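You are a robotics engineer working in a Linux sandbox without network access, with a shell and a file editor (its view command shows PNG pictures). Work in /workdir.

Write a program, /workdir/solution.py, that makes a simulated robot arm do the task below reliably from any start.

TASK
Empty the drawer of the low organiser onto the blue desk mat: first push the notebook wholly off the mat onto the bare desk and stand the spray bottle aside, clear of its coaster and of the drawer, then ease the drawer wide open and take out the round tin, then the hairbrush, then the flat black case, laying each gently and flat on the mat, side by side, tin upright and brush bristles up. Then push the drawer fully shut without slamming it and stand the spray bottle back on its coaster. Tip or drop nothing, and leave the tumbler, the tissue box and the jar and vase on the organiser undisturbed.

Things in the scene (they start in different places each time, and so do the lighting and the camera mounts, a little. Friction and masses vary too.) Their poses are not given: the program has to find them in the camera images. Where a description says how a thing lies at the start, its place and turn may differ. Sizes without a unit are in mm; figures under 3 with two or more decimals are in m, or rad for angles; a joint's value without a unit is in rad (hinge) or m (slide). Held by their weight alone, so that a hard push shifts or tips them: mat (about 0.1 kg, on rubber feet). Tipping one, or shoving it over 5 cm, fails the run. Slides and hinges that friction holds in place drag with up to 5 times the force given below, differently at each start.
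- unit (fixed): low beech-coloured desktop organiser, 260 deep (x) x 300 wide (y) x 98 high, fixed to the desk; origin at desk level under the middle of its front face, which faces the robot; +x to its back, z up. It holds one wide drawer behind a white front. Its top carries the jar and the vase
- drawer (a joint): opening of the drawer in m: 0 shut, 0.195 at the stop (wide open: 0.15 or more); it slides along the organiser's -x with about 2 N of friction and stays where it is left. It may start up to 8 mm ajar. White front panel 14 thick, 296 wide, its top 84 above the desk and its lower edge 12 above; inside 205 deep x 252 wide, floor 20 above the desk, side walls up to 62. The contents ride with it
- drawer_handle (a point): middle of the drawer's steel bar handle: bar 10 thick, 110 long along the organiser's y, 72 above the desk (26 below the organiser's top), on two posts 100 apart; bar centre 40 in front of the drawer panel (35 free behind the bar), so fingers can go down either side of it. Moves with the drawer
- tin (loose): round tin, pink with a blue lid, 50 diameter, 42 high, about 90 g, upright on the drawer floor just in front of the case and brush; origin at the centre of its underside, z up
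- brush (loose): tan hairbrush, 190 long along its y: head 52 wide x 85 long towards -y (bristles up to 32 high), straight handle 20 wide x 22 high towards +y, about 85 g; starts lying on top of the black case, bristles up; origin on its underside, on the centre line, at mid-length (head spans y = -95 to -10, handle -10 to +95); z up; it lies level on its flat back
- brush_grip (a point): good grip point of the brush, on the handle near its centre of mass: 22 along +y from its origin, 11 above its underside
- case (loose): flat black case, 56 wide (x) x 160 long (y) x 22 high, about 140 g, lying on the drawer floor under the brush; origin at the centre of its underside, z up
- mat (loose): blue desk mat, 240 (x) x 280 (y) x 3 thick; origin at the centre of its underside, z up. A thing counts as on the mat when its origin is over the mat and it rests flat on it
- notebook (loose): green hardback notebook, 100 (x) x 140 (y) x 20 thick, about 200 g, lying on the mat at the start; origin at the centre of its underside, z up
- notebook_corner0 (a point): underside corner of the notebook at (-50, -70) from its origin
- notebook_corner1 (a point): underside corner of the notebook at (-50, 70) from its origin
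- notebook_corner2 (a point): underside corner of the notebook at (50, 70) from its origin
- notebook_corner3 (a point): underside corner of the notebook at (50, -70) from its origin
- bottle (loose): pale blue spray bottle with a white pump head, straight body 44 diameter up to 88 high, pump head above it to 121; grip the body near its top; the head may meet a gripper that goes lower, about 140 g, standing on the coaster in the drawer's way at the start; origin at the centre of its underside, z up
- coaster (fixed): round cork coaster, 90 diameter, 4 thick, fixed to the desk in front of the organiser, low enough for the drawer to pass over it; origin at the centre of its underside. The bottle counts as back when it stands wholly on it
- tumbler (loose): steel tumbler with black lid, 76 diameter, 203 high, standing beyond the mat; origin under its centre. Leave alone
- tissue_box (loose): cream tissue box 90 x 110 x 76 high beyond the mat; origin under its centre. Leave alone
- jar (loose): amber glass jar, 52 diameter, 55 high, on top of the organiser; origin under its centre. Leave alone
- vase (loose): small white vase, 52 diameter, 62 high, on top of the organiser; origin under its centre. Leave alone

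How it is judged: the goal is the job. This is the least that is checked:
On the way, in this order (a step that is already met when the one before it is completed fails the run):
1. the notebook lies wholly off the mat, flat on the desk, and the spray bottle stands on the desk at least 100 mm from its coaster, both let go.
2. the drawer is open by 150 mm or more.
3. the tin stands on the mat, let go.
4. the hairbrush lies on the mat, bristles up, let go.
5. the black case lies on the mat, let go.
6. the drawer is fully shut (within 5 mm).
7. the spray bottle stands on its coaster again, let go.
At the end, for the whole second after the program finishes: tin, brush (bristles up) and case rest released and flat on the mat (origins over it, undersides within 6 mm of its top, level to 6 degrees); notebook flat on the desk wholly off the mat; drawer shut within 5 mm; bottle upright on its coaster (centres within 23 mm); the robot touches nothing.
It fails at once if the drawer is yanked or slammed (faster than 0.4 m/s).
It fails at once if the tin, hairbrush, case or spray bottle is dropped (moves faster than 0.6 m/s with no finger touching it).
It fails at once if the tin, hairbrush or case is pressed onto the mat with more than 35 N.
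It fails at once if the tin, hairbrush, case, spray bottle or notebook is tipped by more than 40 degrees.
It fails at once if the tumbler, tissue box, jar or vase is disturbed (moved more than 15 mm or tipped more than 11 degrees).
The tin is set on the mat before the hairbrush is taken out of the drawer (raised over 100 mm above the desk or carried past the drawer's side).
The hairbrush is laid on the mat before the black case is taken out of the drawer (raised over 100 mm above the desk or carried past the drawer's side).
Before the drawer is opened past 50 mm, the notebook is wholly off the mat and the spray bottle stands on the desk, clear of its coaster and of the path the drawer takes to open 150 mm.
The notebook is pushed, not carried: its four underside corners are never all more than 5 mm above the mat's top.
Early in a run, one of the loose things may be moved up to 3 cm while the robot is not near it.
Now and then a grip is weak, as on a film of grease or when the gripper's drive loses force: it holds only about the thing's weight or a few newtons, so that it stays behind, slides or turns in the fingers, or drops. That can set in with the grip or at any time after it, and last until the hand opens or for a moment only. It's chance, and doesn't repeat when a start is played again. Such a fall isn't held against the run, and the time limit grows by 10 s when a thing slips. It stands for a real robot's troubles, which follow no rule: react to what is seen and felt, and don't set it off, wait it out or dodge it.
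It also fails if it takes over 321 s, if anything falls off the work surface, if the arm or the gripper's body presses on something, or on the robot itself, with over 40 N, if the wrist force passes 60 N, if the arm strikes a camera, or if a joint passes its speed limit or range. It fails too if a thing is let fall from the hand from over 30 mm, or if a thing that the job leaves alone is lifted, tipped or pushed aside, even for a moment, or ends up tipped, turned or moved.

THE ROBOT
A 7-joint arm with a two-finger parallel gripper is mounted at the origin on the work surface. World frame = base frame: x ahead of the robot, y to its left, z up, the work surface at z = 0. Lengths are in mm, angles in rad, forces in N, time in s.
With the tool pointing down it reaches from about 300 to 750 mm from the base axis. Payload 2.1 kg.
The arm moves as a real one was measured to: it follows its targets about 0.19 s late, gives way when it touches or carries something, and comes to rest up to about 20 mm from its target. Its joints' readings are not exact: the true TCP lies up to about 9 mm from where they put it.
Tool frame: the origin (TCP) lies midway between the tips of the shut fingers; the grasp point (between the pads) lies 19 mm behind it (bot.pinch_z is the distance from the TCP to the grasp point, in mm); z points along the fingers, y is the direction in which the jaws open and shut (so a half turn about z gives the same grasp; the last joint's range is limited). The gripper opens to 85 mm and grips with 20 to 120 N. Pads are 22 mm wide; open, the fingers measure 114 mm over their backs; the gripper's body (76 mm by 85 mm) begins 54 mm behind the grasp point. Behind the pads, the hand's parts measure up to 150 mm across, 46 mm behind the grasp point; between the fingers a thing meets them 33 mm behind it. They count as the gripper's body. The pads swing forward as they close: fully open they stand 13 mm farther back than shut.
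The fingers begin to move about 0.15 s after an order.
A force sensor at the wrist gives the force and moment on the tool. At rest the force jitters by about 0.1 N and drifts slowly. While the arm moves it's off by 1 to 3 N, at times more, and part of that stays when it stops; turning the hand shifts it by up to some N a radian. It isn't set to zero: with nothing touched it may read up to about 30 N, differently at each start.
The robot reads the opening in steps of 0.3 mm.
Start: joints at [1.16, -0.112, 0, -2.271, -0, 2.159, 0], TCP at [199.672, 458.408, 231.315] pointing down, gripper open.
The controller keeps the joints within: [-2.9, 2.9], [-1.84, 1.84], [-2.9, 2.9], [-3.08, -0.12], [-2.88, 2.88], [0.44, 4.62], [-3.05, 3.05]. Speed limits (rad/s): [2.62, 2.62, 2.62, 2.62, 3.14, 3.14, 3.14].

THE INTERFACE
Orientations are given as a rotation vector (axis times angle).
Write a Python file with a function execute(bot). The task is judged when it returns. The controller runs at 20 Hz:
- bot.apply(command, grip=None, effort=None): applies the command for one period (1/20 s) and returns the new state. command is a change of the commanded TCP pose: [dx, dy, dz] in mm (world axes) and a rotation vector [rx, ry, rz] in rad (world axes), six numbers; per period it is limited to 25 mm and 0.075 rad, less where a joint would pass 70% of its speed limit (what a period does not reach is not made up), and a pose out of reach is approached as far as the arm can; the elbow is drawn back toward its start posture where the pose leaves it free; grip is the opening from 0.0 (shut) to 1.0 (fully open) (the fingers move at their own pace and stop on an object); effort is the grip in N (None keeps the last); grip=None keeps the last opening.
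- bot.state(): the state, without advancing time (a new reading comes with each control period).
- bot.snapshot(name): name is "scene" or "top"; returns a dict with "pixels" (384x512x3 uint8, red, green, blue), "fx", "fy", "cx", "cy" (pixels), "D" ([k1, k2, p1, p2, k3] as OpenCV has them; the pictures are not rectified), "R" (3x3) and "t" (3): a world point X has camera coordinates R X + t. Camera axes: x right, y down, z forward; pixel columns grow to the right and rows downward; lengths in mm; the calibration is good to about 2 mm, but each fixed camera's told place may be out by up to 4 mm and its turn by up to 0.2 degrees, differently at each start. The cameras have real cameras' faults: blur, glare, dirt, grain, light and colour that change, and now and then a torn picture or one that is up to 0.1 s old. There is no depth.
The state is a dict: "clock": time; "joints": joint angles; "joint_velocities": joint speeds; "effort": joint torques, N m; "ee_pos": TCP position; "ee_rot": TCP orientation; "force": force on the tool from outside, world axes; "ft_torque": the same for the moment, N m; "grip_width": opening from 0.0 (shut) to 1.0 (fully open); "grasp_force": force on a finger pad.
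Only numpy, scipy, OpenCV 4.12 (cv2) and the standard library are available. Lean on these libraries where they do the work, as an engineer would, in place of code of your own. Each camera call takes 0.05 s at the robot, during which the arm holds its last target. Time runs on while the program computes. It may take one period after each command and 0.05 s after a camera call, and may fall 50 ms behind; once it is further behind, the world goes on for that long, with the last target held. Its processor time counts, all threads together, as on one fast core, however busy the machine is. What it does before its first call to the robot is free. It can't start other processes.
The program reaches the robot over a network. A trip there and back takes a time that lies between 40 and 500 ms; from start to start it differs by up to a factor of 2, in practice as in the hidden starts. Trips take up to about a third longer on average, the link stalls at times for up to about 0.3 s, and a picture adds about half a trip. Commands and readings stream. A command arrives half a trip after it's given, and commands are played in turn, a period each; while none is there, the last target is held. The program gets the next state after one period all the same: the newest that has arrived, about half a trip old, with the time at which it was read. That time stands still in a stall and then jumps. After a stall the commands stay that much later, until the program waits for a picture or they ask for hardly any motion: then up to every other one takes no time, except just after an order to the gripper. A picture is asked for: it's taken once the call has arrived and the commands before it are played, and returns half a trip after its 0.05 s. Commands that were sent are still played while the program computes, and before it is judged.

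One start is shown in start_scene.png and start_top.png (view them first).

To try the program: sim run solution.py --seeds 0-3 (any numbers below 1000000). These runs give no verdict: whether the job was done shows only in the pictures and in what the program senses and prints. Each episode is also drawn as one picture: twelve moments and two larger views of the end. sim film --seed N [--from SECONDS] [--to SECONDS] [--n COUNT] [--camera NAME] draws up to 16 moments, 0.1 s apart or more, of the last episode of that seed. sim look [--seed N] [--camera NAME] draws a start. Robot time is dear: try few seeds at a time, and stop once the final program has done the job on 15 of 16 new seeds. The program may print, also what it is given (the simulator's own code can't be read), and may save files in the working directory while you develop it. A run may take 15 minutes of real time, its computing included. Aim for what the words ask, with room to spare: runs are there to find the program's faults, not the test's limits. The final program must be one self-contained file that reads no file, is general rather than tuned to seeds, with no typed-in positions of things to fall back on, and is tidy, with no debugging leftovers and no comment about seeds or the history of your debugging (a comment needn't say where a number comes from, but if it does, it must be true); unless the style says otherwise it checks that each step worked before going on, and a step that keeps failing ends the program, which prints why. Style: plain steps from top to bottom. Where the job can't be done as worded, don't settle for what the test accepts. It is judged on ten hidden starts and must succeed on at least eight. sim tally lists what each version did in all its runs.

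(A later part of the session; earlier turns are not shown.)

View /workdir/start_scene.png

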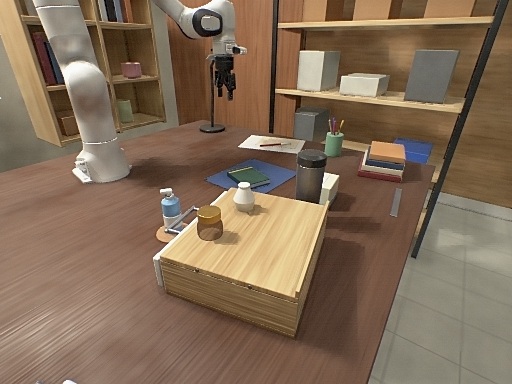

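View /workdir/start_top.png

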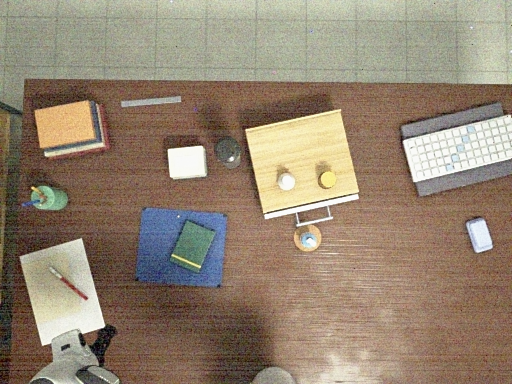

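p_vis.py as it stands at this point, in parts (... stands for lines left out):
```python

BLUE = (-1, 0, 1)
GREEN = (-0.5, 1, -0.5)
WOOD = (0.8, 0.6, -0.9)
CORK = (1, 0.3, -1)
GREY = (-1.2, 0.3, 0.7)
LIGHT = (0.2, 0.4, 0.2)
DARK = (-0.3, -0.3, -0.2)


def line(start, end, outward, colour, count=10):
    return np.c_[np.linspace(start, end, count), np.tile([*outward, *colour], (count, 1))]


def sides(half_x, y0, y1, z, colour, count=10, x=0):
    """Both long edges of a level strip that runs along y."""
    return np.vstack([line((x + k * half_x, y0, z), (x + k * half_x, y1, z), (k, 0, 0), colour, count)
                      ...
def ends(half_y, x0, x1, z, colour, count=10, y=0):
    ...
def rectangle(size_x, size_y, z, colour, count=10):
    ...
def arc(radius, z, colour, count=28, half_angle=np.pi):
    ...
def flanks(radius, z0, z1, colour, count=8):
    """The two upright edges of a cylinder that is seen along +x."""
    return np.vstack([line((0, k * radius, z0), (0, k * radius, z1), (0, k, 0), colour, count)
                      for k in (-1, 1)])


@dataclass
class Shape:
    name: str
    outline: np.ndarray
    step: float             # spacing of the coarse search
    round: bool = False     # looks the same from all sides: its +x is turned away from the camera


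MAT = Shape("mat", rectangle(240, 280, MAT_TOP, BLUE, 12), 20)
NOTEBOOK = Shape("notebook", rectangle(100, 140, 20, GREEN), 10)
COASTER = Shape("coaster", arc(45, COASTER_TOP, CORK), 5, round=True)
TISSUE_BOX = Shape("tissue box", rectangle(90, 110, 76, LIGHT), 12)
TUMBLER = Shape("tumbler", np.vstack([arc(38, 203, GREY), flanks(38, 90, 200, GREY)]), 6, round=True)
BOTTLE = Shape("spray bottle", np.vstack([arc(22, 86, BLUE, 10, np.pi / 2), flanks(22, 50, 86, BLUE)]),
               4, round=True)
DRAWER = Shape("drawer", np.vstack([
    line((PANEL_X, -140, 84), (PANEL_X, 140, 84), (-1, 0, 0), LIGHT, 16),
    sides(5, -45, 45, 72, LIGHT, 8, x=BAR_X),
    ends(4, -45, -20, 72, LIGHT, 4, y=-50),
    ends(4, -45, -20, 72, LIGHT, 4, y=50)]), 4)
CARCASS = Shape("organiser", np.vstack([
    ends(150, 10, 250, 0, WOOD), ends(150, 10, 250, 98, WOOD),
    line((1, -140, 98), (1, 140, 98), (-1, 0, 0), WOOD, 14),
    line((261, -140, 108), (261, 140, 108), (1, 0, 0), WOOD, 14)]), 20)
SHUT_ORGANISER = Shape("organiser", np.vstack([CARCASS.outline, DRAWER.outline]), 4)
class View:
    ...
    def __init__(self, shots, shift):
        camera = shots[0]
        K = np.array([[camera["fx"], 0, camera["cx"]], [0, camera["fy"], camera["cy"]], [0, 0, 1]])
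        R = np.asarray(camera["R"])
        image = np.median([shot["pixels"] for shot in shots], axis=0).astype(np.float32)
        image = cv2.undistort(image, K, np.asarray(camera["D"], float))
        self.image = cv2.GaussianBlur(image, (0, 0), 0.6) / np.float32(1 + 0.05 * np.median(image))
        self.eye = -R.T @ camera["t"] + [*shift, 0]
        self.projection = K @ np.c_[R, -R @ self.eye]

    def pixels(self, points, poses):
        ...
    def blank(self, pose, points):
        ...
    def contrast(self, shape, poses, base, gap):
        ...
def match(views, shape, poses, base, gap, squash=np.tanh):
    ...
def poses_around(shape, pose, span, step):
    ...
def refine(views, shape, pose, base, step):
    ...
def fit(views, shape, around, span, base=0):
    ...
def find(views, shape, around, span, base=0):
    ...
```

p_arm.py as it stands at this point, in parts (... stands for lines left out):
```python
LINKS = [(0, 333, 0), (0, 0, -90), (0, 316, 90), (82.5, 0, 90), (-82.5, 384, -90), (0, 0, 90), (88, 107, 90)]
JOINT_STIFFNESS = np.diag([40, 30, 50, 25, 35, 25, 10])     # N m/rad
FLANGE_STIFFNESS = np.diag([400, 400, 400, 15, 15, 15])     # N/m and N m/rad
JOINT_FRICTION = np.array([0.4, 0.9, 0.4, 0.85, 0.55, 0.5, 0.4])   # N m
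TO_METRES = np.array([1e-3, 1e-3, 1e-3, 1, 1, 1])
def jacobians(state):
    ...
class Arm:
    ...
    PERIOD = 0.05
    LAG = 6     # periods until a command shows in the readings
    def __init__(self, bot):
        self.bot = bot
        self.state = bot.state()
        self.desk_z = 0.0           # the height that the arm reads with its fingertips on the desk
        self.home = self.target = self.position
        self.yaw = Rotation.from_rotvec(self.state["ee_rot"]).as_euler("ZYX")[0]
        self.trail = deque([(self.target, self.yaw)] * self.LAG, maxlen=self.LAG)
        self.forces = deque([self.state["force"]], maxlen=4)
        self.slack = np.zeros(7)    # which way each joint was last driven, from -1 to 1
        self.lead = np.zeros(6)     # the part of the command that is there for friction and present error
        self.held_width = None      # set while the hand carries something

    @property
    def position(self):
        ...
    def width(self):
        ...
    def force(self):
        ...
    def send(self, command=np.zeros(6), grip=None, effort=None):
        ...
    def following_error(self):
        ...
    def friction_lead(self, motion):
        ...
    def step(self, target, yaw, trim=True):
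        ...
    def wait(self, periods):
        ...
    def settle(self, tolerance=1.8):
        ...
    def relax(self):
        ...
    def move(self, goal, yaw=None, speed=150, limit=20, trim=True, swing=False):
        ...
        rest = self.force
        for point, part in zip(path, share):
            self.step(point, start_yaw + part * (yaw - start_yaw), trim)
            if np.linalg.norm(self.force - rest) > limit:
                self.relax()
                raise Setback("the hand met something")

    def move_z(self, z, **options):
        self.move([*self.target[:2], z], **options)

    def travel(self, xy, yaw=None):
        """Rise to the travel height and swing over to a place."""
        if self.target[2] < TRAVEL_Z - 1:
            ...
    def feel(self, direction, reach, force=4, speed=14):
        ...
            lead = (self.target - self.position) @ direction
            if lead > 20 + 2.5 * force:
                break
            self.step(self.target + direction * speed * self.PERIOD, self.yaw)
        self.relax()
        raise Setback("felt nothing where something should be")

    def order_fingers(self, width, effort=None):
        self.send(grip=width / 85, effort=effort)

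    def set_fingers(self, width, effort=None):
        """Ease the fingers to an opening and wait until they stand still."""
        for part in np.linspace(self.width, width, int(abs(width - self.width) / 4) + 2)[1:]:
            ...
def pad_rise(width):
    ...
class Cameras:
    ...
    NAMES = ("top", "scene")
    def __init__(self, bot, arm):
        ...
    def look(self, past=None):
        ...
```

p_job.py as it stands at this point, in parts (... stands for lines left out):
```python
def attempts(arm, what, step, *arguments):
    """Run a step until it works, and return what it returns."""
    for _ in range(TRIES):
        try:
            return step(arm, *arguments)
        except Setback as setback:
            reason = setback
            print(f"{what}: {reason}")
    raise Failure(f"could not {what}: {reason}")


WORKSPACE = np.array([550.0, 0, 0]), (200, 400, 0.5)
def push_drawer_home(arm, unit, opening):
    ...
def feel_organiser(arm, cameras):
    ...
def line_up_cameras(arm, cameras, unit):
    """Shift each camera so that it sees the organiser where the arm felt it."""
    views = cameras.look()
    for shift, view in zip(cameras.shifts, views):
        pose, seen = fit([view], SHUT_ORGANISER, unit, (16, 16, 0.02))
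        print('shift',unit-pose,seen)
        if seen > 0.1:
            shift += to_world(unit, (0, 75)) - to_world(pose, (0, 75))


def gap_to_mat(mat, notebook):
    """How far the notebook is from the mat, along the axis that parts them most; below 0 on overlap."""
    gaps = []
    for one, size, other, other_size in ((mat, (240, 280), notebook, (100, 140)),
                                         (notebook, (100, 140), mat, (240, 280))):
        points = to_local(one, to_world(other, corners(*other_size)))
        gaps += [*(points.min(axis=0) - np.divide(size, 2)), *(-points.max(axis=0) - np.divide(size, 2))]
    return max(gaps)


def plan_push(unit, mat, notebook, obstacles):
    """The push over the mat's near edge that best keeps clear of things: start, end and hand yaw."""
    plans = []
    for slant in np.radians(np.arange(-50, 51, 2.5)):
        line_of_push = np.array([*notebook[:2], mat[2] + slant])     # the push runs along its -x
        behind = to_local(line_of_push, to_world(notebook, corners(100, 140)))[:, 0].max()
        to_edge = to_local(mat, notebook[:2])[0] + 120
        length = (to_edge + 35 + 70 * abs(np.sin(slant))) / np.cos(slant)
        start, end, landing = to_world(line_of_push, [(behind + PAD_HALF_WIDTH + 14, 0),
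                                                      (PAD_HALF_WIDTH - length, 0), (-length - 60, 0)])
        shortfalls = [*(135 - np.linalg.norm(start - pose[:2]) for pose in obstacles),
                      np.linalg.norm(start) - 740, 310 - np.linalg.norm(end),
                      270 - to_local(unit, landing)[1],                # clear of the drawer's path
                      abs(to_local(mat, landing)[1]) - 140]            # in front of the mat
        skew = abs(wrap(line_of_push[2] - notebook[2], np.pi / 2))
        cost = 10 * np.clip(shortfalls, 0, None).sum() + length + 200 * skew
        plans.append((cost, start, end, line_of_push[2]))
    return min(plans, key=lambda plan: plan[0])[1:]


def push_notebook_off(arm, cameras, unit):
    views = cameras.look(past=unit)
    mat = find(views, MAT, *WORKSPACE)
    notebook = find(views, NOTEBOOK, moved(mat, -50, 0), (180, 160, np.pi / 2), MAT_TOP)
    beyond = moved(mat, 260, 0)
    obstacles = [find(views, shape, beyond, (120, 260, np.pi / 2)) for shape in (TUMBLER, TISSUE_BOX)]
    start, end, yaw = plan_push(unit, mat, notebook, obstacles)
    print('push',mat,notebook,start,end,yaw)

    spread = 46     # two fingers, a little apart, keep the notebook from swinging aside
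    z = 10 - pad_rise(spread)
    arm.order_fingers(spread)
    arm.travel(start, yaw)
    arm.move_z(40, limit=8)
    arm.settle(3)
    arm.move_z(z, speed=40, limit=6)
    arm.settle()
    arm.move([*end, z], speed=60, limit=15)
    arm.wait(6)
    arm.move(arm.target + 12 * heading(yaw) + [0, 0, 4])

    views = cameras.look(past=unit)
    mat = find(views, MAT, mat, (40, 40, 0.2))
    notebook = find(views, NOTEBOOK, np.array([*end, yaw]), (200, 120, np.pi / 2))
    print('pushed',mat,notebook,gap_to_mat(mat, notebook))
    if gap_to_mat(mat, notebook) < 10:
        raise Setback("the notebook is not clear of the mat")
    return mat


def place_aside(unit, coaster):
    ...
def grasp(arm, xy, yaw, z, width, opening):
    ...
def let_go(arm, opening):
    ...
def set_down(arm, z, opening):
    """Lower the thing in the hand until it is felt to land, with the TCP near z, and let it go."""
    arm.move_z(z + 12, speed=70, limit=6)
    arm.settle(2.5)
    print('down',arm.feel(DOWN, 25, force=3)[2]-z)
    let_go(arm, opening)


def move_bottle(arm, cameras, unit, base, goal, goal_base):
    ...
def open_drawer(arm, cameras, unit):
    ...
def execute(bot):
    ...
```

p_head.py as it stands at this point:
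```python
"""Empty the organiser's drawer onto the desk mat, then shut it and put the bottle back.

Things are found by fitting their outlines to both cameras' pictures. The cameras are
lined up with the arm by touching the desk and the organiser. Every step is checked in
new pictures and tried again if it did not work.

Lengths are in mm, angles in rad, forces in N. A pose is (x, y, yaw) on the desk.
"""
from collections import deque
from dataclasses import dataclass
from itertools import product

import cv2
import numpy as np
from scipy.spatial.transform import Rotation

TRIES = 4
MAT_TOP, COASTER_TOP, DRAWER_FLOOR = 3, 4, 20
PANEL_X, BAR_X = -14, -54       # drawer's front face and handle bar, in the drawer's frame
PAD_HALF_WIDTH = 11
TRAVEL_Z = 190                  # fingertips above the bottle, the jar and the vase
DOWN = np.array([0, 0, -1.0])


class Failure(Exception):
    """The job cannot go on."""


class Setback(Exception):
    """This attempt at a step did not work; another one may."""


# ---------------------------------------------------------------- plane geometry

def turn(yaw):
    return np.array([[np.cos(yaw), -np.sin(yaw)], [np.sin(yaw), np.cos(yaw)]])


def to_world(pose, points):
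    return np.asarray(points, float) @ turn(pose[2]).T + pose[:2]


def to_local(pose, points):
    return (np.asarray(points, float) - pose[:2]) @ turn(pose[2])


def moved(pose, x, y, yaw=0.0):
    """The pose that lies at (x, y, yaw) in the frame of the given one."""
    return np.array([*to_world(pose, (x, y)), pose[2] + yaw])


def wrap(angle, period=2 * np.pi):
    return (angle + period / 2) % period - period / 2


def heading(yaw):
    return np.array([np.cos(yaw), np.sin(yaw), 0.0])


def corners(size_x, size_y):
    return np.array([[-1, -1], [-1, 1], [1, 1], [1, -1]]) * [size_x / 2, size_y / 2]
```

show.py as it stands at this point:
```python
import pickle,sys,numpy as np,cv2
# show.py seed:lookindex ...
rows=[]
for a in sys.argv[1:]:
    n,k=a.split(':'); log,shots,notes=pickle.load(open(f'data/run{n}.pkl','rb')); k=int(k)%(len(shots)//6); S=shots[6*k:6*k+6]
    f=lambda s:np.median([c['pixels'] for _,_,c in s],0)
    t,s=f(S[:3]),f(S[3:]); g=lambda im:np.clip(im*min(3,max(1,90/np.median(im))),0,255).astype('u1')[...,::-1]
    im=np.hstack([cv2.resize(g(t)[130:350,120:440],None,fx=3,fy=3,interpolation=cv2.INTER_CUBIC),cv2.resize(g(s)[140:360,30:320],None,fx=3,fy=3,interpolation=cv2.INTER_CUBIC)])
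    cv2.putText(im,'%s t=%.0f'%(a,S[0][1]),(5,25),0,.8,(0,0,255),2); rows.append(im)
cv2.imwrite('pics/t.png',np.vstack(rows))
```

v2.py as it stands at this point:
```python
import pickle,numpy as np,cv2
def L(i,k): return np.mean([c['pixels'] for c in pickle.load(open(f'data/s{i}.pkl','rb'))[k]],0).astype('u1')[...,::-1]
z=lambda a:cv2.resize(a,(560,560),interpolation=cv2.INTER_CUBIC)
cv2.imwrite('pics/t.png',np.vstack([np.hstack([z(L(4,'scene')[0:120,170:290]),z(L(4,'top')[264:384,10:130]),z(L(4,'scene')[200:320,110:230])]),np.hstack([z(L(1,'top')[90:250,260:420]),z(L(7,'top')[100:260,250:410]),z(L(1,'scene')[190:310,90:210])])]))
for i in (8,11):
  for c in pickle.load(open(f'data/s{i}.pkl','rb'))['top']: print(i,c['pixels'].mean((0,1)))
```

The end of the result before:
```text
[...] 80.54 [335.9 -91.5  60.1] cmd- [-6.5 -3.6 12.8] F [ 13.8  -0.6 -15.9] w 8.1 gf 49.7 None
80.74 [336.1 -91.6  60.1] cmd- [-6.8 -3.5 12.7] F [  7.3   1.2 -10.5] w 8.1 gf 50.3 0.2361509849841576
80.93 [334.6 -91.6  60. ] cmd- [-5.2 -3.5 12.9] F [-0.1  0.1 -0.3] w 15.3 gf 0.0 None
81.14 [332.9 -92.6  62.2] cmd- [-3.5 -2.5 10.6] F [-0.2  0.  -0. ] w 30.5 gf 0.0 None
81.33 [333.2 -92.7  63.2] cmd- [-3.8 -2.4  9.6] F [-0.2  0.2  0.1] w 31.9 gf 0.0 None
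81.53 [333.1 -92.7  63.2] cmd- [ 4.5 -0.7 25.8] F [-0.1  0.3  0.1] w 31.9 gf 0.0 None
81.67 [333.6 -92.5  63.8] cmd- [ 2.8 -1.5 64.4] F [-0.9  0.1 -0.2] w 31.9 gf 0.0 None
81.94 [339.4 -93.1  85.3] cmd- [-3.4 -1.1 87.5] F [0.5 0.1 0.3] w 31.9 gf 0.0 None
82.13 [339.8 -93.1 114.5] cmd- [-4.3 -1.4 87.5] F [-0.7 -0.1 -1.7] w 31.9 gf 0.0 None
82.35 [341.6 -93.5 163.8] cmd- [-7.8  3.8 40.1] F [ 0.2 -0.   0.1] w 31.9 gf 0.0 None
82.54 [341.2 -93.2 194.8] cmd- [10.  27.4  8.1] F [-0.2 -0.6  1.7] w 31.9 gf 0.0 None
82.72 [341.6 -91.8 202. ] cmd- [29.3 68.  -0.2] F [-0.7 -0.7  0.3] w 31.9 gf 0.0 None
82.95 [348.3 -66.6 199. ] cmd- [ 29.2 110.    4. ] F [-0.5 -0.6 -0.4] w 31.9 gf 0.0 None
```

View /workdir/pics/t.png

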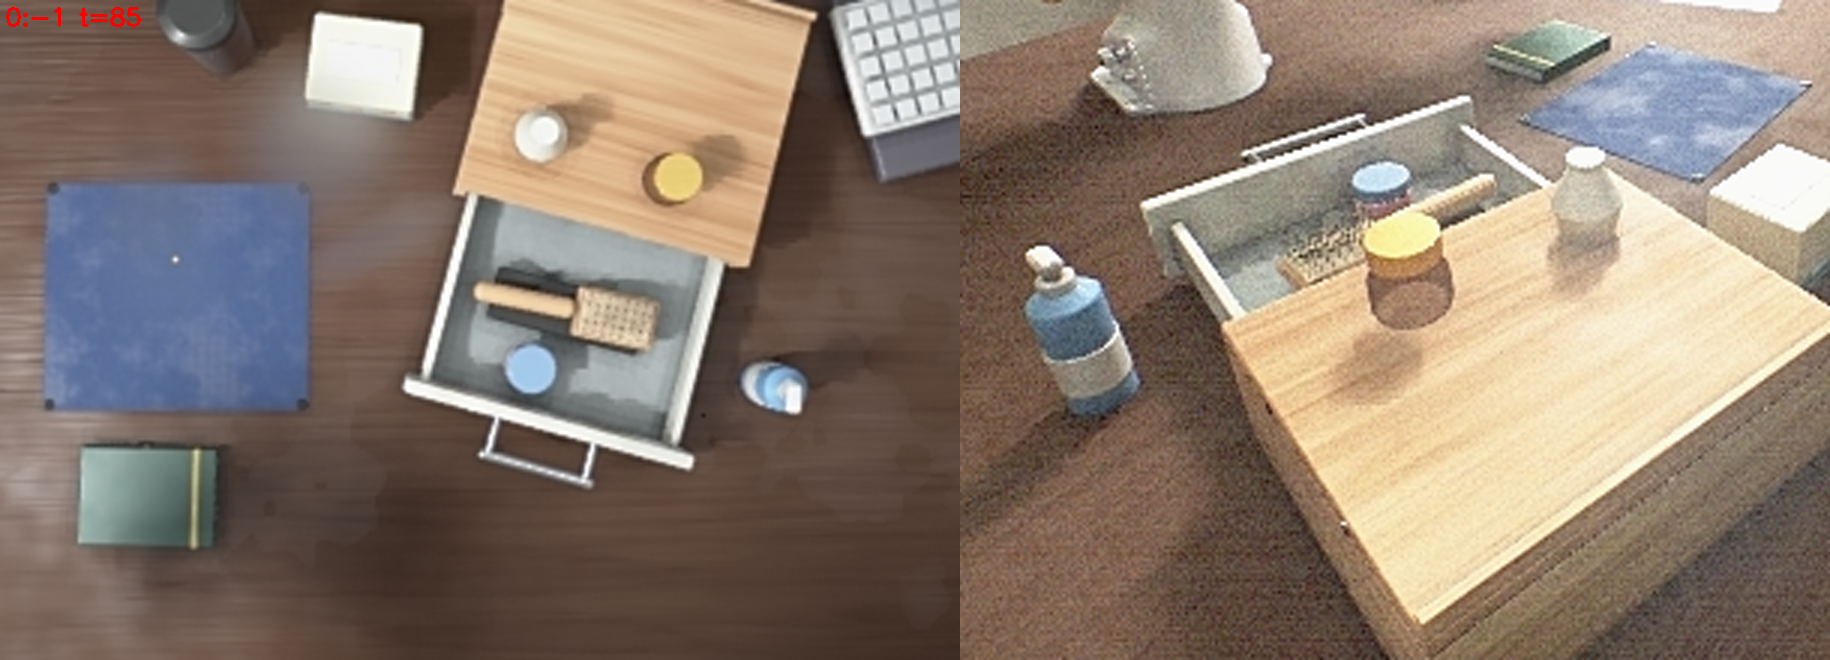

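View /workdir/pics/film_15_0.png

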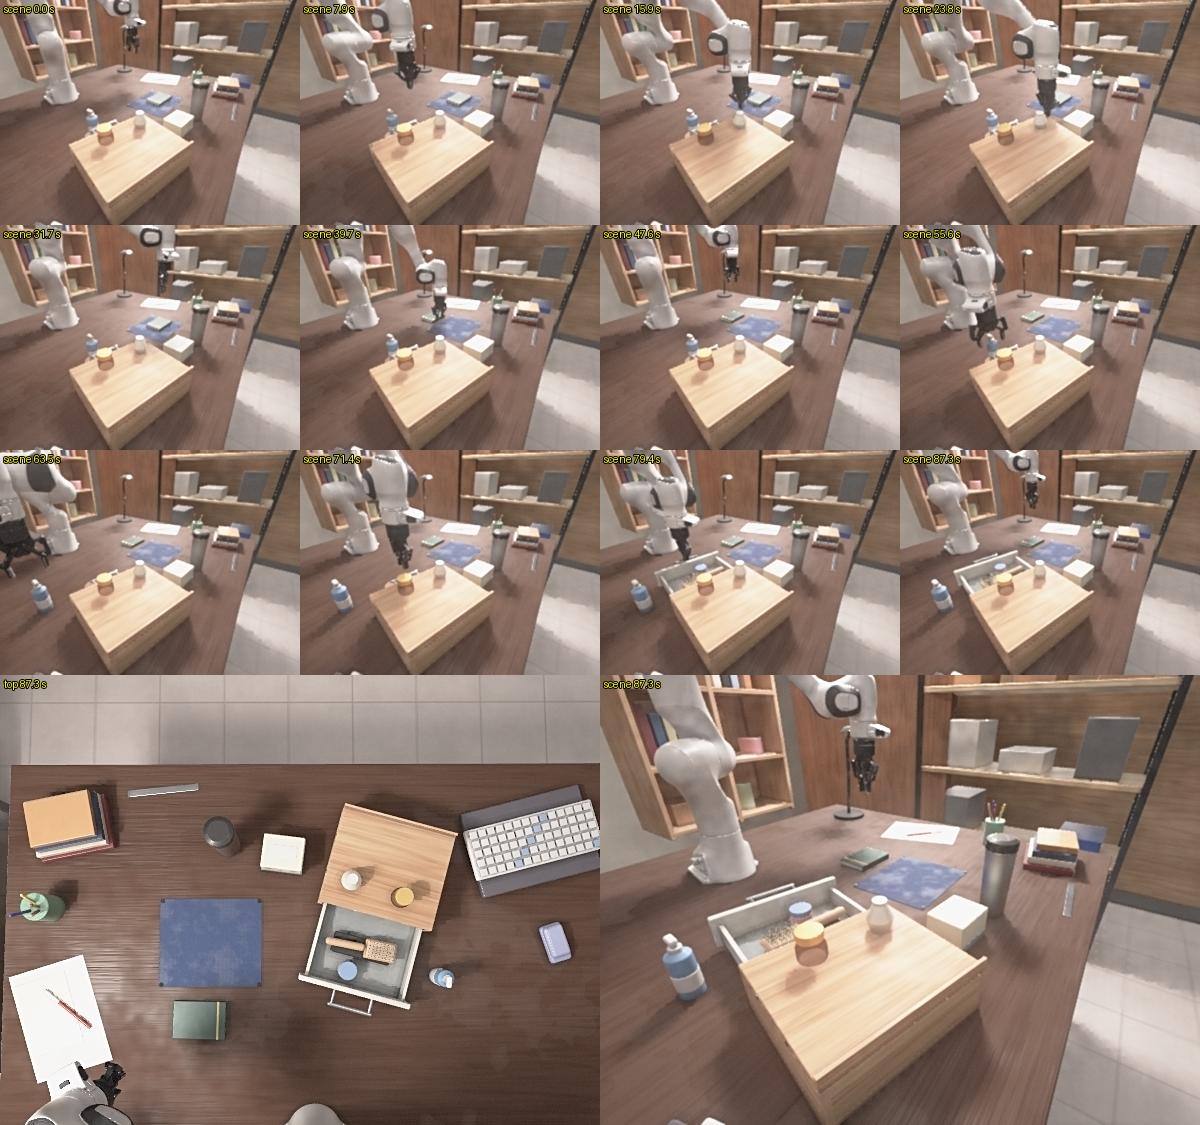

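```bash
cd /workdir; python3 - <<'E'
s=open('p_vis.py').read()
s=s.replace("DARK = (-0.3, -0.3, -0.2)\n","DARK = (-0.3, -0.3, -0.2)\nSKY = (-0.6, 0.1, 1)\nTAN = (1, 0.2, -0.8)\n")
s=s.replace("DRAWER = Shape(",'''TIN = Shape("tin", arc(25, 42, SKY), 4, round=True)
CASE = Shape("case", np.vstack([rectangle(56, 160, 12, DARK, 6), sides(28, -70, 70, 12, DARK, 8)]), 6)
BRUSH = Shape("hairbrush", np.vstack([
    sides(26, -88, -17, 16, TAN, 8), ends(42.5, -20, 20, 16, TAN, 4, y=-52.5)[:4],
    sides(10, -2, 86, 14, TAN, 10), line((-4, 95, 14), (4, 95, 14), (0, 1, 0), TAN, 3)]), 6)
DRAWER = Shape(''')
s=s.replace('''        self.image = cv2.GaussianBlur(image, (0, 0), 0.6) / np.float32(1 + 0.05 * np.median(image))
''','''        # Even out the contrast, so that dim and glare-washed parts count like well lit ones.
        detail = cv2.GaussianBlur(image, (0, 0), 0.6) - cv2.blur(image, (61, 61))
        self.image = detail / (1 + 0.15 * cv2.blur(np.abs(detail).mean(axis=2), (61, 61)))[..., None]
''')
s=s.replace("ends(42.5, -20, 20, 16, TAN, 4, y=-52.5)[:4]","line((-20, -95, 16), (20, -95, 16), (0, -1, 0), TAN, 4)")
open('p_vis.py','w').write(s)

s=open('p_arm.py').read()
s=s.replace("        self.held_width = None      # set while the hand carries something\n","        self.held_width = None      # set while the hand carries something\n        self.free_width = None      # the opening that frees what the fingers were closed on\n")
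a=s.index('    def feel('); b=s.index('    def order_fingers')
s=s[:a]+'''    def creep(self, direction, reach, force, speed):
        """Creep along a direction until something resists. Returns the hand's place there, or None."""
        self.wait(4)
        start, rest, contact = self.position, self.force, None
        while (self.position - start) @ direction < reach:
            if (rest - self.state["force"]) @ direction > force:
                self.wait(3)
                if (rest - self.force) @ direction > force:
                    contact = self.position
                    break
            if (self.target - self.position) @ direction > 20 + 2.5 * force:
                break
            self.step(self.target + direction * speed * self.PERIOD, self.yaw)
        self.relax()
        return contact

    def feel(self, direction, reach, force=4, speed=14):
        """Creep up to something that must be there."""
        contact = self.creep(direction, reach, force, speed)
        if contact is None:
            raise Setback("felt nothing where something should be")
        return contact

'''+s[b:]
s=s.replace('''    def move_z(self''','''    def touch_desk(self):
        """Feel for the desk with the shut fingers and count heights from there."""
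        height = self.feel(DOWN, 40)[2]
        self.desk_z += height
        self.target = self.target - [0, 0, height]

    def move_z(self''')
open('p_arm.py','w').write(s)
E
cat > p_job.py <<'E'

# ---------------------------------------------------------------- gripping

def reach_down(arm, xy, yaw, z, opening):
    """Bring the TCP straight down to the height z over a place."""
    arm.order_fingers(opening)
    arm.travel(xy, yaw)
    arm.move_z(z + 55, speed=110, limit=8)
    arm.settle()
    arm.move_z(z, speed=45, limit=6)
    arm.settle()


def close_on(arm, width):
    """Grip a thing of the given width, and check that it is held firmly."""
    arm.free_width = arm.width
    p,f=arm.position,arm.force #DBG
    arm.set_fingers(width - 16, effort=50)
    print('grasp',width,round(arm.width,1),round(arm.state['grasp_force'],1),'dF',arm.force-f,'err',p-arm.target,'gave',arm.position-p) #DBG
    if abs(arm.width - width) > 6:
        raise Setback(f"the fingers closed to {arm.width:.0f} mm on a thing {width} mm wide")
    if arm.state["grasp_force"] < 15:
        raise Setback("the grip is weak")
    arm.held_width = arm.width


def let_go(arm):
    """Open the fingers and draw them slowly up from round the thing."""
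    arm.held_width = None
    arm.set_fingers(arm.free_width)
    arm.free_width = None
    arm.move_z(arm.target[2] + 45, speed=60)


def set_down(arm, z):
    """Lower the thing in the hand until it is felt to land, with the TCP near z, and let it go."""
    arm.move_z(z + 16, speed=60, limit=8)
    arm.settle(2.5)
    arm.feel(DOWN, 30, force=3)
    print('down',round(arm.position[2]-z,1),(arm.position-arm.target)[:2],round(arm.width,1),round(arm.state['grasp_force'],1)) #DBG
    let_go(arm)


def back_off(arm):
    """After a setback: stop, put down what is still held, and free the fingers."""
    holding, arm.held_width = arm.held_width, None
    arm.relax()
    if holding:
        arm.creep(DOWN, arm.position[2], force=4, speed=18)
    if arm.free_width:
        let_go(arm)


def attempt(what, step, arm, *arguments):
    """Run a step until it works, and return what it returns."""
    for _ in range(TRIES):
        try:
            return step(arm, *arguments)
        except Setback as setback:
            reason = setback
            print(f"Trying to {what}: {reason}.")
        back_off(arm)
    raise Failure(f"could not {what}: {reason}")


# ---------------------------------------------------------------- the organiser and its drawer

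IN_REACH = np.array([550.0, 0, 0]), (200, 400, 0.5)     # the middle and the span of a search


def push_drawer_home(arm, unit, opening):
    """Push on the drawer's front, beside the handle, until it stops. Returns the front's x there."""
    shut, y, z = PANEL_X - PAD_HALF_WIDTH, 110, 68
    arm.order_fingers(0, effort=60)
    arm.travel(to_world(unit, (shut - opening - 20, y)), unit[2])
    arm.move_z(z, speed=110, limit=8)
    arm.settle(2.5)
    if opening > 20:
        arm.move([*to_world(unit, (shut - 12, y)), z], speed=50)
    contact = arm.feel(heading(unit[2]), 55, force=14, speed=22)
    arm.move(arm.target - 20 * heading(unit[2]), limit=30)
    return to_local(unit, contact[:2])[0] + PAD_HALF_WIDTH


def feel_organiser(arm, cameras):
    """Find the organiser, then touch the desk, its front and its side. Returns its pose as felt."""
    views = cameras.look()
    unit = find(views, CARCASS, *IN_REACH)
    unit = find(views, SHUT_ORGANISER, unit, (28, 12, 0.04))

    arm.order_fingers(0, effort=60)
    arm.travel(to_world(unit, (-200, 110)), unit[2])
    arm.move_z(22, speed=110)
    arm.touch_desk()

    front = push_drawer_home(arm, unit, 8)

    left = unit[2] + np.pi / 2
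    arm.move([*to_world(unit, (-55, 190)), 80])
    arm.move([*to_world(unit, (-55, 190)), 80], left)
    arm.move([*to_world(unit, (15, 186)), 80], limit=8)
    arm.settle(2.5)
    contact = arm.feel(-heading(left), 45, speed=20)
    arm.move(arm.target + 25 * heading(left), limit=30)
    side = to_local(unit, contact[:2])[1] - PAD_HALF_WIDTH
    print('felt',unit,round(arm.desk_z,1),round(front-PANEL_X,1),round(side-150,1)) #DBG
    felt = moved(unit, front - PANEL_X, side - 150)
    if np.linalg.norm(felt[:2] - unit[:2]) > 24:
        raise Setback("the organiser was not felt near where it was seen")
    return felt


def line_up_cameras(cameras, unit):
    """Shift each camera so that it sees the organiser where the arm felt it."""
    for shift, view in zip(cameras.shifts, cameras.look()):
        pose, seen = fit([view], SHUT_ORGANISER, unit, (20, 20, 0.02))
        print('shift',(unit-pose)*[1,1,57],seen) #DBG
        if seen > 0.25:
            shift += to_world(unit, (0, 75)) - to_world(pose, (0, 75))


def drawer_opening(cameras, unit):
    drawer = find(cameras.look(past=unit), DRAWER, moved(unit, -100, 0), (104, 0, 0))
    print('drawer',to_local(unit, drawer[:2])) #DBG
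    return -to_local(unit, drawer[:2])[0]


def open_drawer(arm, cameras, unit):
    opening = drawer_opening(cameras, unit)
    z = 59
    reach_down(arm, to_world(unit, (BAR_X - opening, 0)), unit[2] + np.pi / 2, z, 32)
    close_on(arm, 10)
    arm.move([*to_world(unit, (BAR_X - 190, 0)), z], speed=50, limit=25, trim=False)
    arm.wait(4)
    to_go = to_local(unit, arm.position[:2])[0] - (BAR_X - 188)
    arm.creep(-heading(unit[2]), to_go, force=5, speed=16)
    let_go(arm)
    opening = drawer_opening(cameras, unit)
    if opening < 180:
        raise Setback(f"the drawer is only {opening:.0f} mm open")


def shut_drawer(arm, cameras, unit):
    felt_gap = PANEL_X - push_drawer_home(arm, unit, drawer_opening(cameras, unit))
    seen_gap = drawer_opening(cameras, unit)
    print('shut',felt_gap,seen_gap) #DBG
    if felt_gap > 3 or seen_gap > 6:
        raise Setback(f"the drawer is still {max(felt_gap, seen_gap):.0f} mm open")


# ---------------------------------------------------------------- the notebook

def gap_to_mat(mat, notebook):
    """How far the notebook is from the mat, along the axis that parts them most; below 0 on overlap."""
    gaps = []
    for one, size, other, other_size in ((mat, (240, 280), notebook, (100, 140)),
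                                         (notebook, (100, 140), mat, (240, 280))):
        points = to_local(one, to_world(other, corners(*other_size)))
        gaps += [*(points.min(axis=0) - np.divide(size, 2)), *(-points.max(axis=0) - np.divide(size, 2))]
    return max(gaps)


def plan_push(unit, mat, notebook, obstacles):
    """The push over the mat's near edge that best keeps clear of things: start, end and hand yaw."""
    plans = []
    for slant in np.radians(np.arange(-50, 51, 2.5)):
        track = np.array([*notebook[:2], mat[2] + slant])      # the push runs along its -x
        behind = to_local(track, to_world(notebook, corners(100, 140)))[:, 0].max()
        to_edge = to_local(mat, notebook[:2])[0] + 120
        length = (to_edge + 35 + 70 * abs(np.sin(slant))) / np.cos(slant)
        start, end, landing = to_world(track, [(behind + PAD_HALF_WIDTH + 14, 0),
                                               (PAD_HALF_WIDTH - length, 0), (-length - 60, 0)])
        shortfalls = [*(135 - np.linalg.norm(start - pose[:2]) for pose in obstacles),
                      np.linalg.norm(start) - 740, 310 - np.linalg.norm(end),
                      270 - to_local(unit, landing)[1],         # out of the drawer's path
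                      abs(to_local(mat, landing)[1]) - 140]     # in front of the mat
        skew = abs(wrap(track[2] - notebook[2], np.pi / 2))
        cost = 10 * np.clip(shortfalls, 0, None).sum() + length + 200 * skew
        plans.append((cost, start, end, track[2]))
    return min(plans, key=lambda plan: plan[0])[1:]


def push_notebook_off(arm, cameras, unit):
    """Returns the mat's pose."""
    views = cameras.look(past=unit)
    mat = find(views, MAT, *IN_REACH)
    notebook = find(views, NOTEBOOK, moved(mat, -70, 0), (180, 160, np.pi / 2), MAT_TOP)
    obstacles = [find(views, shape, moved(mat, 260, 0), (120, 260, np.pi / 2))
                 for shape in (TUMBLER, TISSUE_BOX)]
    start, end, yaw = plan_push(unit, mat, notebook, obstacles)
    print('push',mat,notebook,start,end,round(yaw,2),[round(np.linalg.norm(start-o[:2])) for o in obstacles]) #DBG

    spread = 46     # two fingers, a little apart, keep the notebook from swinging aside
    z = 10 - pad_rise(spread)
    reach_down(arm, start, yaw, z, spread)
    arm.move([*end, z], speed=60, limit=15)
    arm.wait(6)
    arm.move(arm.target + 12 * heading(yaw) + [0, 0, 4])

    views = cameras.look(past=unit)
    mat = find(views, MAT, mat, (40, 40, 0.2))
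    notebook = find(views, NOTEBOOK, np.array([*end, yaw]), (200, 120, np.pi / 2))
    print('pushed',mat,notebook,gap_to_mat(mat, notebook)) #DBG
    if gap_to_mat(mat, notebook) < 10:
        raise Setback("the notebook is not clear of the mat")
    return mat


# ---------------------------------------------------------------- the bottle

def find_coaster(arm, cameras, unit):
    c=find(cameras.look(past=unit), COASTER, moved(unit, -130, 0), (60, 90, 0))[:2] #DBG
    print('coaster',to_local(unit,c)); return c #DBG
    return find(cameras.look(past=unit), COASTER, moved(unit, -130, 0), (60, 90, 0))[:2]


def place_aside(unit, coaster):
    """A place for the bottle in easy reach, clear of the drawer and of the hand that pulls it."""
    places = np.array(list(product(range(-400, -100, 5), range(-300, -110, 5))))
    places = to_world(unit, places[(places[:, 1] <= -235) | (places[:, 0] <= -295)])
    off_reach = np.clip(np.abs(np.linalg.norm(places, axis=1) - 470) - 110, 0, None)
    return places[np.argmin(np.linalg.norm(places - coaster, axis=1) + 10 * off_reach)]


def move_bottle(arm, cameras, unit, coaster, goal):
    def base(xy):
        return COASTER_TOP * (np.linalg.norm(xy - coaster) < 55)

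    def find_bottle():
        return find(cameras.look(past=unit), BOTTLE, moved(unit, -230, -100), (180, 220, 0), 2)[:2]

    grip_z, lift = 71, 24       # as low on the body as the pump head allows
    bottle = find_bottle()
    print('bottle at',to_local(unit,bottle)) #DBG
    reach_down(arm, bottle, unit[2], base(bottle) + grip_z, 85)
    close_on(arm, 44)
    arm.move_z(grip_z + lift, speed=30)
    arm.wait(6)
    arm.move([*goal, grip_z + lift], speed=70)
    set_down(arm, base(goal) + grip_z)
    miss = np.linalg.norm(find_bottle() - goal)
    print('bottle miss',miss) #DBG
    if miss > 13:
        raise Setback(f"the bottle stands {miss:.0f} mm from its place")


# ---------------------------------------------------------------- the drawer's contents

@dataclass
class Item:
    shape: Shape
    width: float        # between the fingers
    opening: float      # of the fingers, to go round it
    grip_y: float       # of the grip, in the item's frame
    grip_z: float       # of the TCP, above the item's underside
    raised: float       # by what it lies on in the drawer
    slot: float         # its y on the mat


THE_TIN = Item(TIN, width=50, opening=74, grip_y=0, grip_z=8, raised=0, slot=100)
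THE_BRUSH = Item(BRUSH, width=20, opening=46, grip_y=22, grip_z=2, raised=22, slot=12)
THE_CASE = Item(CASE, width=56, opening=79, grip_y=0, grip_z=0, raised=0, slot=-80)
CARRY_Z = 78    # of an item's underside: over the drawer's side walls


def locate(views, item, unit, mat):
    """An item's pose and the height it lies at: in the drawer or, after a slip, outside it."""
    base = DRAWER_FLOOR + item.raised
    pose, seen = fit(views, item.shape, moved(unit, -110, 0), (70, 100, np.pi), base)
    print(item.shape.name,'in drawer',to_local(unit,pose[:2]),round(wrap(pose[2]-unit[2]),2),seen) #DBG
    if seen > 0.7:
        return pose, base
    middle = to_local(unit, mat[:2]) / 2 + (-50, 130)
    span = np.abs(to_local(unit, mat[:2]) - middle) + 130
    pose = find(views, item.shape, moved(unit, *middle, -0.8), (*span, 1.3))
    return pose, MAT_TOP * np.all(np.abs(to_local(mat, pose[:2])) < (120, 140))


def lay_on_mat(arm, cameras, unit, mat, item):
    views = cameras.look(past=unit)
    mat = find(views, MAT, mat, (40, 40, 0.1))
    pose, base = locate(views, item, unit, mat)
    if item.shape.round:
        yaw = pose[2] = unit[2]
    else:
        yaw = wrap(pose[2] + np.pi / 4, np.pi) + np.pi / 4     # jaws across it, in the wrist's range
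    grip = to_world(pose, (0, item.grip_y))

    if item.raised:     # it may have slid off what it lay on, so feel for its support
        reach_down(arm, grip, yaw, base + 6, item.opening)
        base = arm.feel(DOWN, 40, force=3)[2] + pad_rise(item.opening)
        print('support',base) #DBG
        arm.move_z(base + item.grip_z)
        arm.settle()
    else:
        reach_down(arm, grip, yaw, base + item.grip_z, item.opening)
    close_on(arm, item.width)

    z = CARRY_Z + item.grip_z
    arm.move_z(z, speed=45, limit=8)
    arm.wait(4)
    x, y = to_local(unit, grip)
    arm.move([*to_world(unit, (x, max(y, 275))), z], speed=110, limit=10)    # room to turn it
    goal = np.array([*to_world(mat, (0, item.slot)), pose[2] + mat[2] - yaw])
    arm.move([*to_world(goal, (0, item.grip_y)), z], mat[2], speed=110, limit=10)
    set_down(arm, MAT_TOP + item.grip_z)

    laid = find(cameras.look(past=unit), item.shape, goal, (30, 30, 0.3), MAT_TOP)
    miss = np.linalg.norm(laid[:2] - goal[:2])
    print('laid',(laid-goal)*[1,1,57]) #DBG
    if miss > 16:
        raise Setback(f"the {item.shape.name} lies {miss:.0f} mm from its place")


# ---------------------------------------------------------------- the job

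def execute(bot):
    arm = Arm(bot)
    cameras = Cameras(bot, arm)
    try:
        unit = attempt("find the organiser", feel_organiser, arm, cameras)
        line_up_cameras(cameras, unit)
        mat = attempt("push the notebook off the mat", push_notebook_off, arm, cameras, unit)
        coaster = attempt("find the coaster", find_coaster, arm, cameras, unit)
        aside = place_aside(unit, coaster)
        attempt("stand the bottle aside", move_bottle, arm, cameras, unit, coaster, aside)
        coaster = attempt("find the empty coaster", find_coaster, arm, cameras, unit)
        attempt("open the drawer", open_drawer, arm, cameras, unit)
        attempt("lay the tin on the mat", lay_on_mat, arm, cameras, unit, mat, THE_TIN)
        attempt("lay the hairbrush on the mat", lay_on_mat, arm, cameras, unit, mat, THE_BRUSH)
        attempt("lay the case on the mat", lay_on_mat, arm, cameras, unit, mat, THE_CASE)
        attempt("shut the drawer", shut_drawer, arm, cameras, unit)
        attempt("put the bottle back", move_bottle, arm, cameras, unit, coaster, coaster)
    except (Failure, Setback) as reason:
        print(f"Stopped: {reason}.")
    else:
        print("Done: every step was checked.")
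E
cat > off.py <<'E'
import pickle,time,numpy as np,cv2
np.set_printoptions(precision=2,suppress=True,linewidth=220)
exec(''.join(open(f).read() for f in('p_head.py','p_vis.py','p_arm.py','p_job.py')))
def draw(v,sh,p,base,im,k=3,col=(0,0,255)):
    if sh.round: p=np.array([p[0],p[1],np.arctan2(p[1]-v.eye[1],p[0]-v.eye[0])])
    for u in np.vstack(v.pixels(sh.outline[:,:3]+[0,0,base],p[None])).T: cv2.circle(im,tuple(np.round(((u+.5)*k-.5)*16).astype(int)),20,col,-1,cv2.LINE_AA,4)
BOXP=np.array(list(product((0, 260), (-150, 150), (0, 98))))
def pic(shots,k=3):
    im=np.median([c['pixels'] for c in shots],0); return cv2.resize(np.clip(im*min(3,max(1,90/np.median(im))),0,255).astype('u1')[...,::-1],None,fx=k,fy=k,interpolation=cv2.INTER_CUBIC)
def run(n):
    log,shots,notes=pickle.load(open(f'data/run{n}.pkl','rb')); L=[]
    for k in range(len(shots)//6): L.append((shots[6*k][1],[c for _,_,c in shots[6*k:6*k+3]],[c for _,_,c in shots[6*k+3:6*k+6]]))
    return L,notes
def views(l,notes):
    V=[View(s,sh) for s,sh in zip(l[1:],notes['shifts'])]
    for v in V: v.blank(notes['unit'],BOXP)
    return V
E
cat > t3.py <<'E'
from off import *
for i in range(12):
    d=pickle.load(open(f'data/s{i}.pkl','rb')); V=[View(d['top'][:3],(0,0)),View(d['scene'],(0,0))]
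    u,s0=fit(V,CARCASS,*IN_REACH); u,s1=fit(V,SHUT_ORGANISER,u,(28,12,.04)); r=[fit([v],SHUT_ORGANISER,u,(20,20,.02)) for v in V]
    print(i,u,'%.2f %.2f'%(s0,s1),*[((p-u)*[1,1,57],round(float(s),2)) for p,s in r])
    for v in V: v.blank(u,BOXP)
    m,a=fit(V,MAT,*IN_REACH); n,b=fit(V,NOTEBOOK,moved(m,-70,0),(180,160,np.pi/2),3); o=[fit(V,sh,moved(m,260,0),(120,260,np.pi/2)) for sh in (TUMBLER,TISSUE_BOX)]
    c,e=fit(V,COASTER,moved(u,-130,0),(60,90,0)); bo,f=fit(V,BOTTLE,moved(u,-230,-100),(180,220,0),2)
    st,en,y=plan_push(u,m,n,[p for p,_ in o])
    print('   ',m,n,*[to_local(m,p[:2]).round() for p,_ in o],'co',to_local(u,c[:2]).round(),'bo',to_local(u,bo[:2]).round(),np.array([a,b,o[0][1],o[1][1],e,f]),'push',st.round(),en.round(),round(y,2),[round(np.linalg.norm(st-p[:2])) for p,_ in o],to_local(u,place_aside(u,c[:2])))
L,no=run(0); V=views(L[-1],no); ims=[pic(s) for s in L[-1][1:]]
for sh,b in((TIN,20),(BRUSH,42),(CASE,20)):
    t=time.time(); p,s=fit(V,sh,moved(no['unit'],-110,0),(70,100,np.pi),b); print(sh.name,to_local(no['unit'],p[:2]),p[2]-no['unit'][2],s,time.time()-t,[refine([v],sh,p,b,4)-p for v in V])
    for v,im in zip(V,ims): draw(v,sh,p,b,im)
cv2.imwrite('pics/t.png',cv2.resize(np.hstack([ims[0][550:900,750:1200],ims[1][500:850,250:700]]),None,fx=2,fy=2))
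E
OMP_NUM_THREADS=1 python3 t3.py
```

View /workdir/pics/t.png

```text
0 [ 572.13 -153.18   -0.28] 0.80 0.80 (array([0.22, 0.72, 0.55]), 0.86) (array([-13.53,   3.61,  -0.11]), 0.54)
    [505.62 285.52  -0.01] [513.68 307.83  -0.07] [264. -52.] [ 238. -200.] co [-111.  -24.] bo [-118.  -25.] [1.   0.98 0.98 1.   1.   1.  ] push [590. 304.] [359. 316.] -0.05 [193, 267] [-110. -235.]
1 [ 609.69 -206.37    0.1 ] 0.82 0.87 (array([-1.76,  2.58, -0.49]), 0.88) (array([ 1.74, -5.11, -0.71]), 0.86)
    [509.56 168.79  -0.11] [482.58 138.31   0.03] [220. 158.] [285.  15.] co [-117.  -36.] bo [-121.  -37.] [1.   0.99 0.94 0.62 0.83 1.  ] push [558. 140.] [352. 135.] 0.02 [247, 236] [-295. -115.]
2 [ 653.56 -153.7    -0.04] 0.79 0.79 (array([7.51, 0.18, 0.16]), 0.88) (array([-0.71, -0.73,  0.16]), 0.8)
    [547.82 282.7    0.  ] [519.47 230.54   0.15] [ 250. -140.] [215. -16.] co [-103.  -14.] bo [-103.   -9.] [1.   1.   0.91 1.   1.   1.  ] push [595. 241.] [395. 214.] 0.13 [225, 170] [-295. -115.]
3 [ 618.42 -270.95    0.25] 0.78 0.87 (array([ 0.77, -2.38,  0.11]), 0.86) (array([-0.73,  2.39, -0.16]), 0.79)
    [554.11 117.49  -0.04] [529.97 114.76  -0.22] [206. 195.] [245. -22.] co [-111.   22.] bo [-103.   20.] [1.   1.   1.   1.   0.67 0.97] push [603.  98.] [399. 144.] -0.22 [263, 195] [-300. -115.]
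4 [ 647.02 -189.19    0.26] 0.80 0.74 (array([ 2.24, -2.51,  0.49]), 0.88) (array([-2.5 ,  0.62,  0.22]), 0.71)
    [475.94 160.    -0.  ] [470.81 183.75   1.65] [297.  86.] [315. -29.] co [-100.  -42.] bo [-96. -35.] [1.   1.   0.97 1.   0.69 1.  ] push [566. 192.] [326. 172.] 0.08 [214, 234] [-295. -115.]
5 [ 596.66 -202.19    0.22] 0.80 0.84 (array([-0.18,  0.73, -0.05]), 0.85) (array([ 0.05, -0.24,  0.  ]), 0.85)
    [514.03 130.6    0.07] [462.66 138.28   0.15] [276. -50.] [ 385. -102.] co [-115.   20.] bo [-119.   26.] [1.   1.   0.98 0.55 1.   1.  ] push [537. 150.] [364. 123.] 0.16 [261, 380] [-295. -115.]
6 [ 550.71 -179.38    0.07] 0.83 0.86 (array([-0.05, -3.29,  0.11]), 0.88) (array([ 0.53,  1.95, -0.05]), 0.59)
    [595.9  169.19   0.12] [609.5  158.14  -0.02] [ 195. -109.] [205.  74.] co [-118.   39.] bo [-121.   36.] [1.   0.99 0.97 1.   0.76 1.  ] push [685. 157.] [443. 160.] -0.01 [138, 152] [-295. -115.]
7 [ 552.42 -247.5     0.14] 0.80 0.88 (array([ 0.87, -2.65,  0.27]), 0.88) (array([-0.85,  1.15, -0.33]), 0.74)
    [565.04 191.2   -0.03] [571.4  143.35   0.01] [211.  51.] [218. -83.] co [-108.   13.] bo [-112.   15.] [1.   1.   0.99 1.   0.64 1.  ] push [647. 145.] [417. 141.] 0.02 [160, 141] [-295. -115.]
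8 [ 626.76 -163.18    0.  ] 0.80 0.87 (array([-0.5 , -0.25,  0.27]), 0.86) (array([ 4.25,  0.01, -0.05]), 0.56)
    [401.26 210.6   -0.01] [445.87 260.96   0.14] [329. -61.] [335.  95.] co [-110.   12.] bo [-114.   13.] [1.   0.99 0.9  1.   0.77 1.  ] push [522. 270.] [248. 238.] 0.12 [243, 218] [-295. -115.]
9 [ 670.33 -170.37    0.13] 0.74 0.59 (array([ 6.4 , -1.49,  0.  ]), 0.77) (array([-6.39,  0.7 , -0.44]), 0.64)
    [590.63 204.02  -0.09] [597.17 193.55   1.53] [179.  36.] [207. -77.] co [-104.  -27.] bo [-99. -22.] [1.   0.98 0.94 1.   0.94 1.  ] push [693. 189.] [443. 201.] -0.05 [87, 126] [-295. -115.]
10 [ 567.64 -129.83    0.3 ] 0.78 0.87 (array([ 0.98, -2.31,  0.11]), 0.87) (array([-1.3 ,  1.16, -0.27]), 0.8)
    [499.82 253.25  -0.09] [482.17 243.32   0.69] [230. -93.] [250.  73.] co [-107.  -46.] bo [-101.  -47.] [1.   0.99 0.96 0.98 0.81 1.  ] push [569. 279.] [314. 175.] 0.39 [205, 189] [-295. -115.]
11 [ 607.39 -212.49    0.18] 0.74 0.86 (array([-0.34,  0.45,  0.  ]), 0.43) (array([0., 0., 0.]), 0.86)
    [511.9  115.41   0.05] [500.15 104.95   0.52] [210. 155.] [273.   4.] co [-115.   37.] bo [-116.   38.] [0.99 0.97 0.93 0.99 0.96 0.99] push [576. 137.] [347.  40.] 0.4 [199, 208] [-295. -115.]
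tin [-154.5   27. ] 0.0 0.9999957 0.042294979095458984 [array([0.14, 0.48, 0.  ]), array([-0.62, -0.35,  0.  ])]
hairbrush [-86.71   4.98] 0.06710526315789475 0.9868967 0.9321424961090088 [array([2.11, 5.18, 0.  ]), array([-2.75,  1.37,  0.04])]
case [-169.64  -43.5 ] -3.1359375 0.7918858 0.8971951007843018 [array([-1.61, -9.13,  0.02]), array([ 1.31,  0.94, -0.04])]
```

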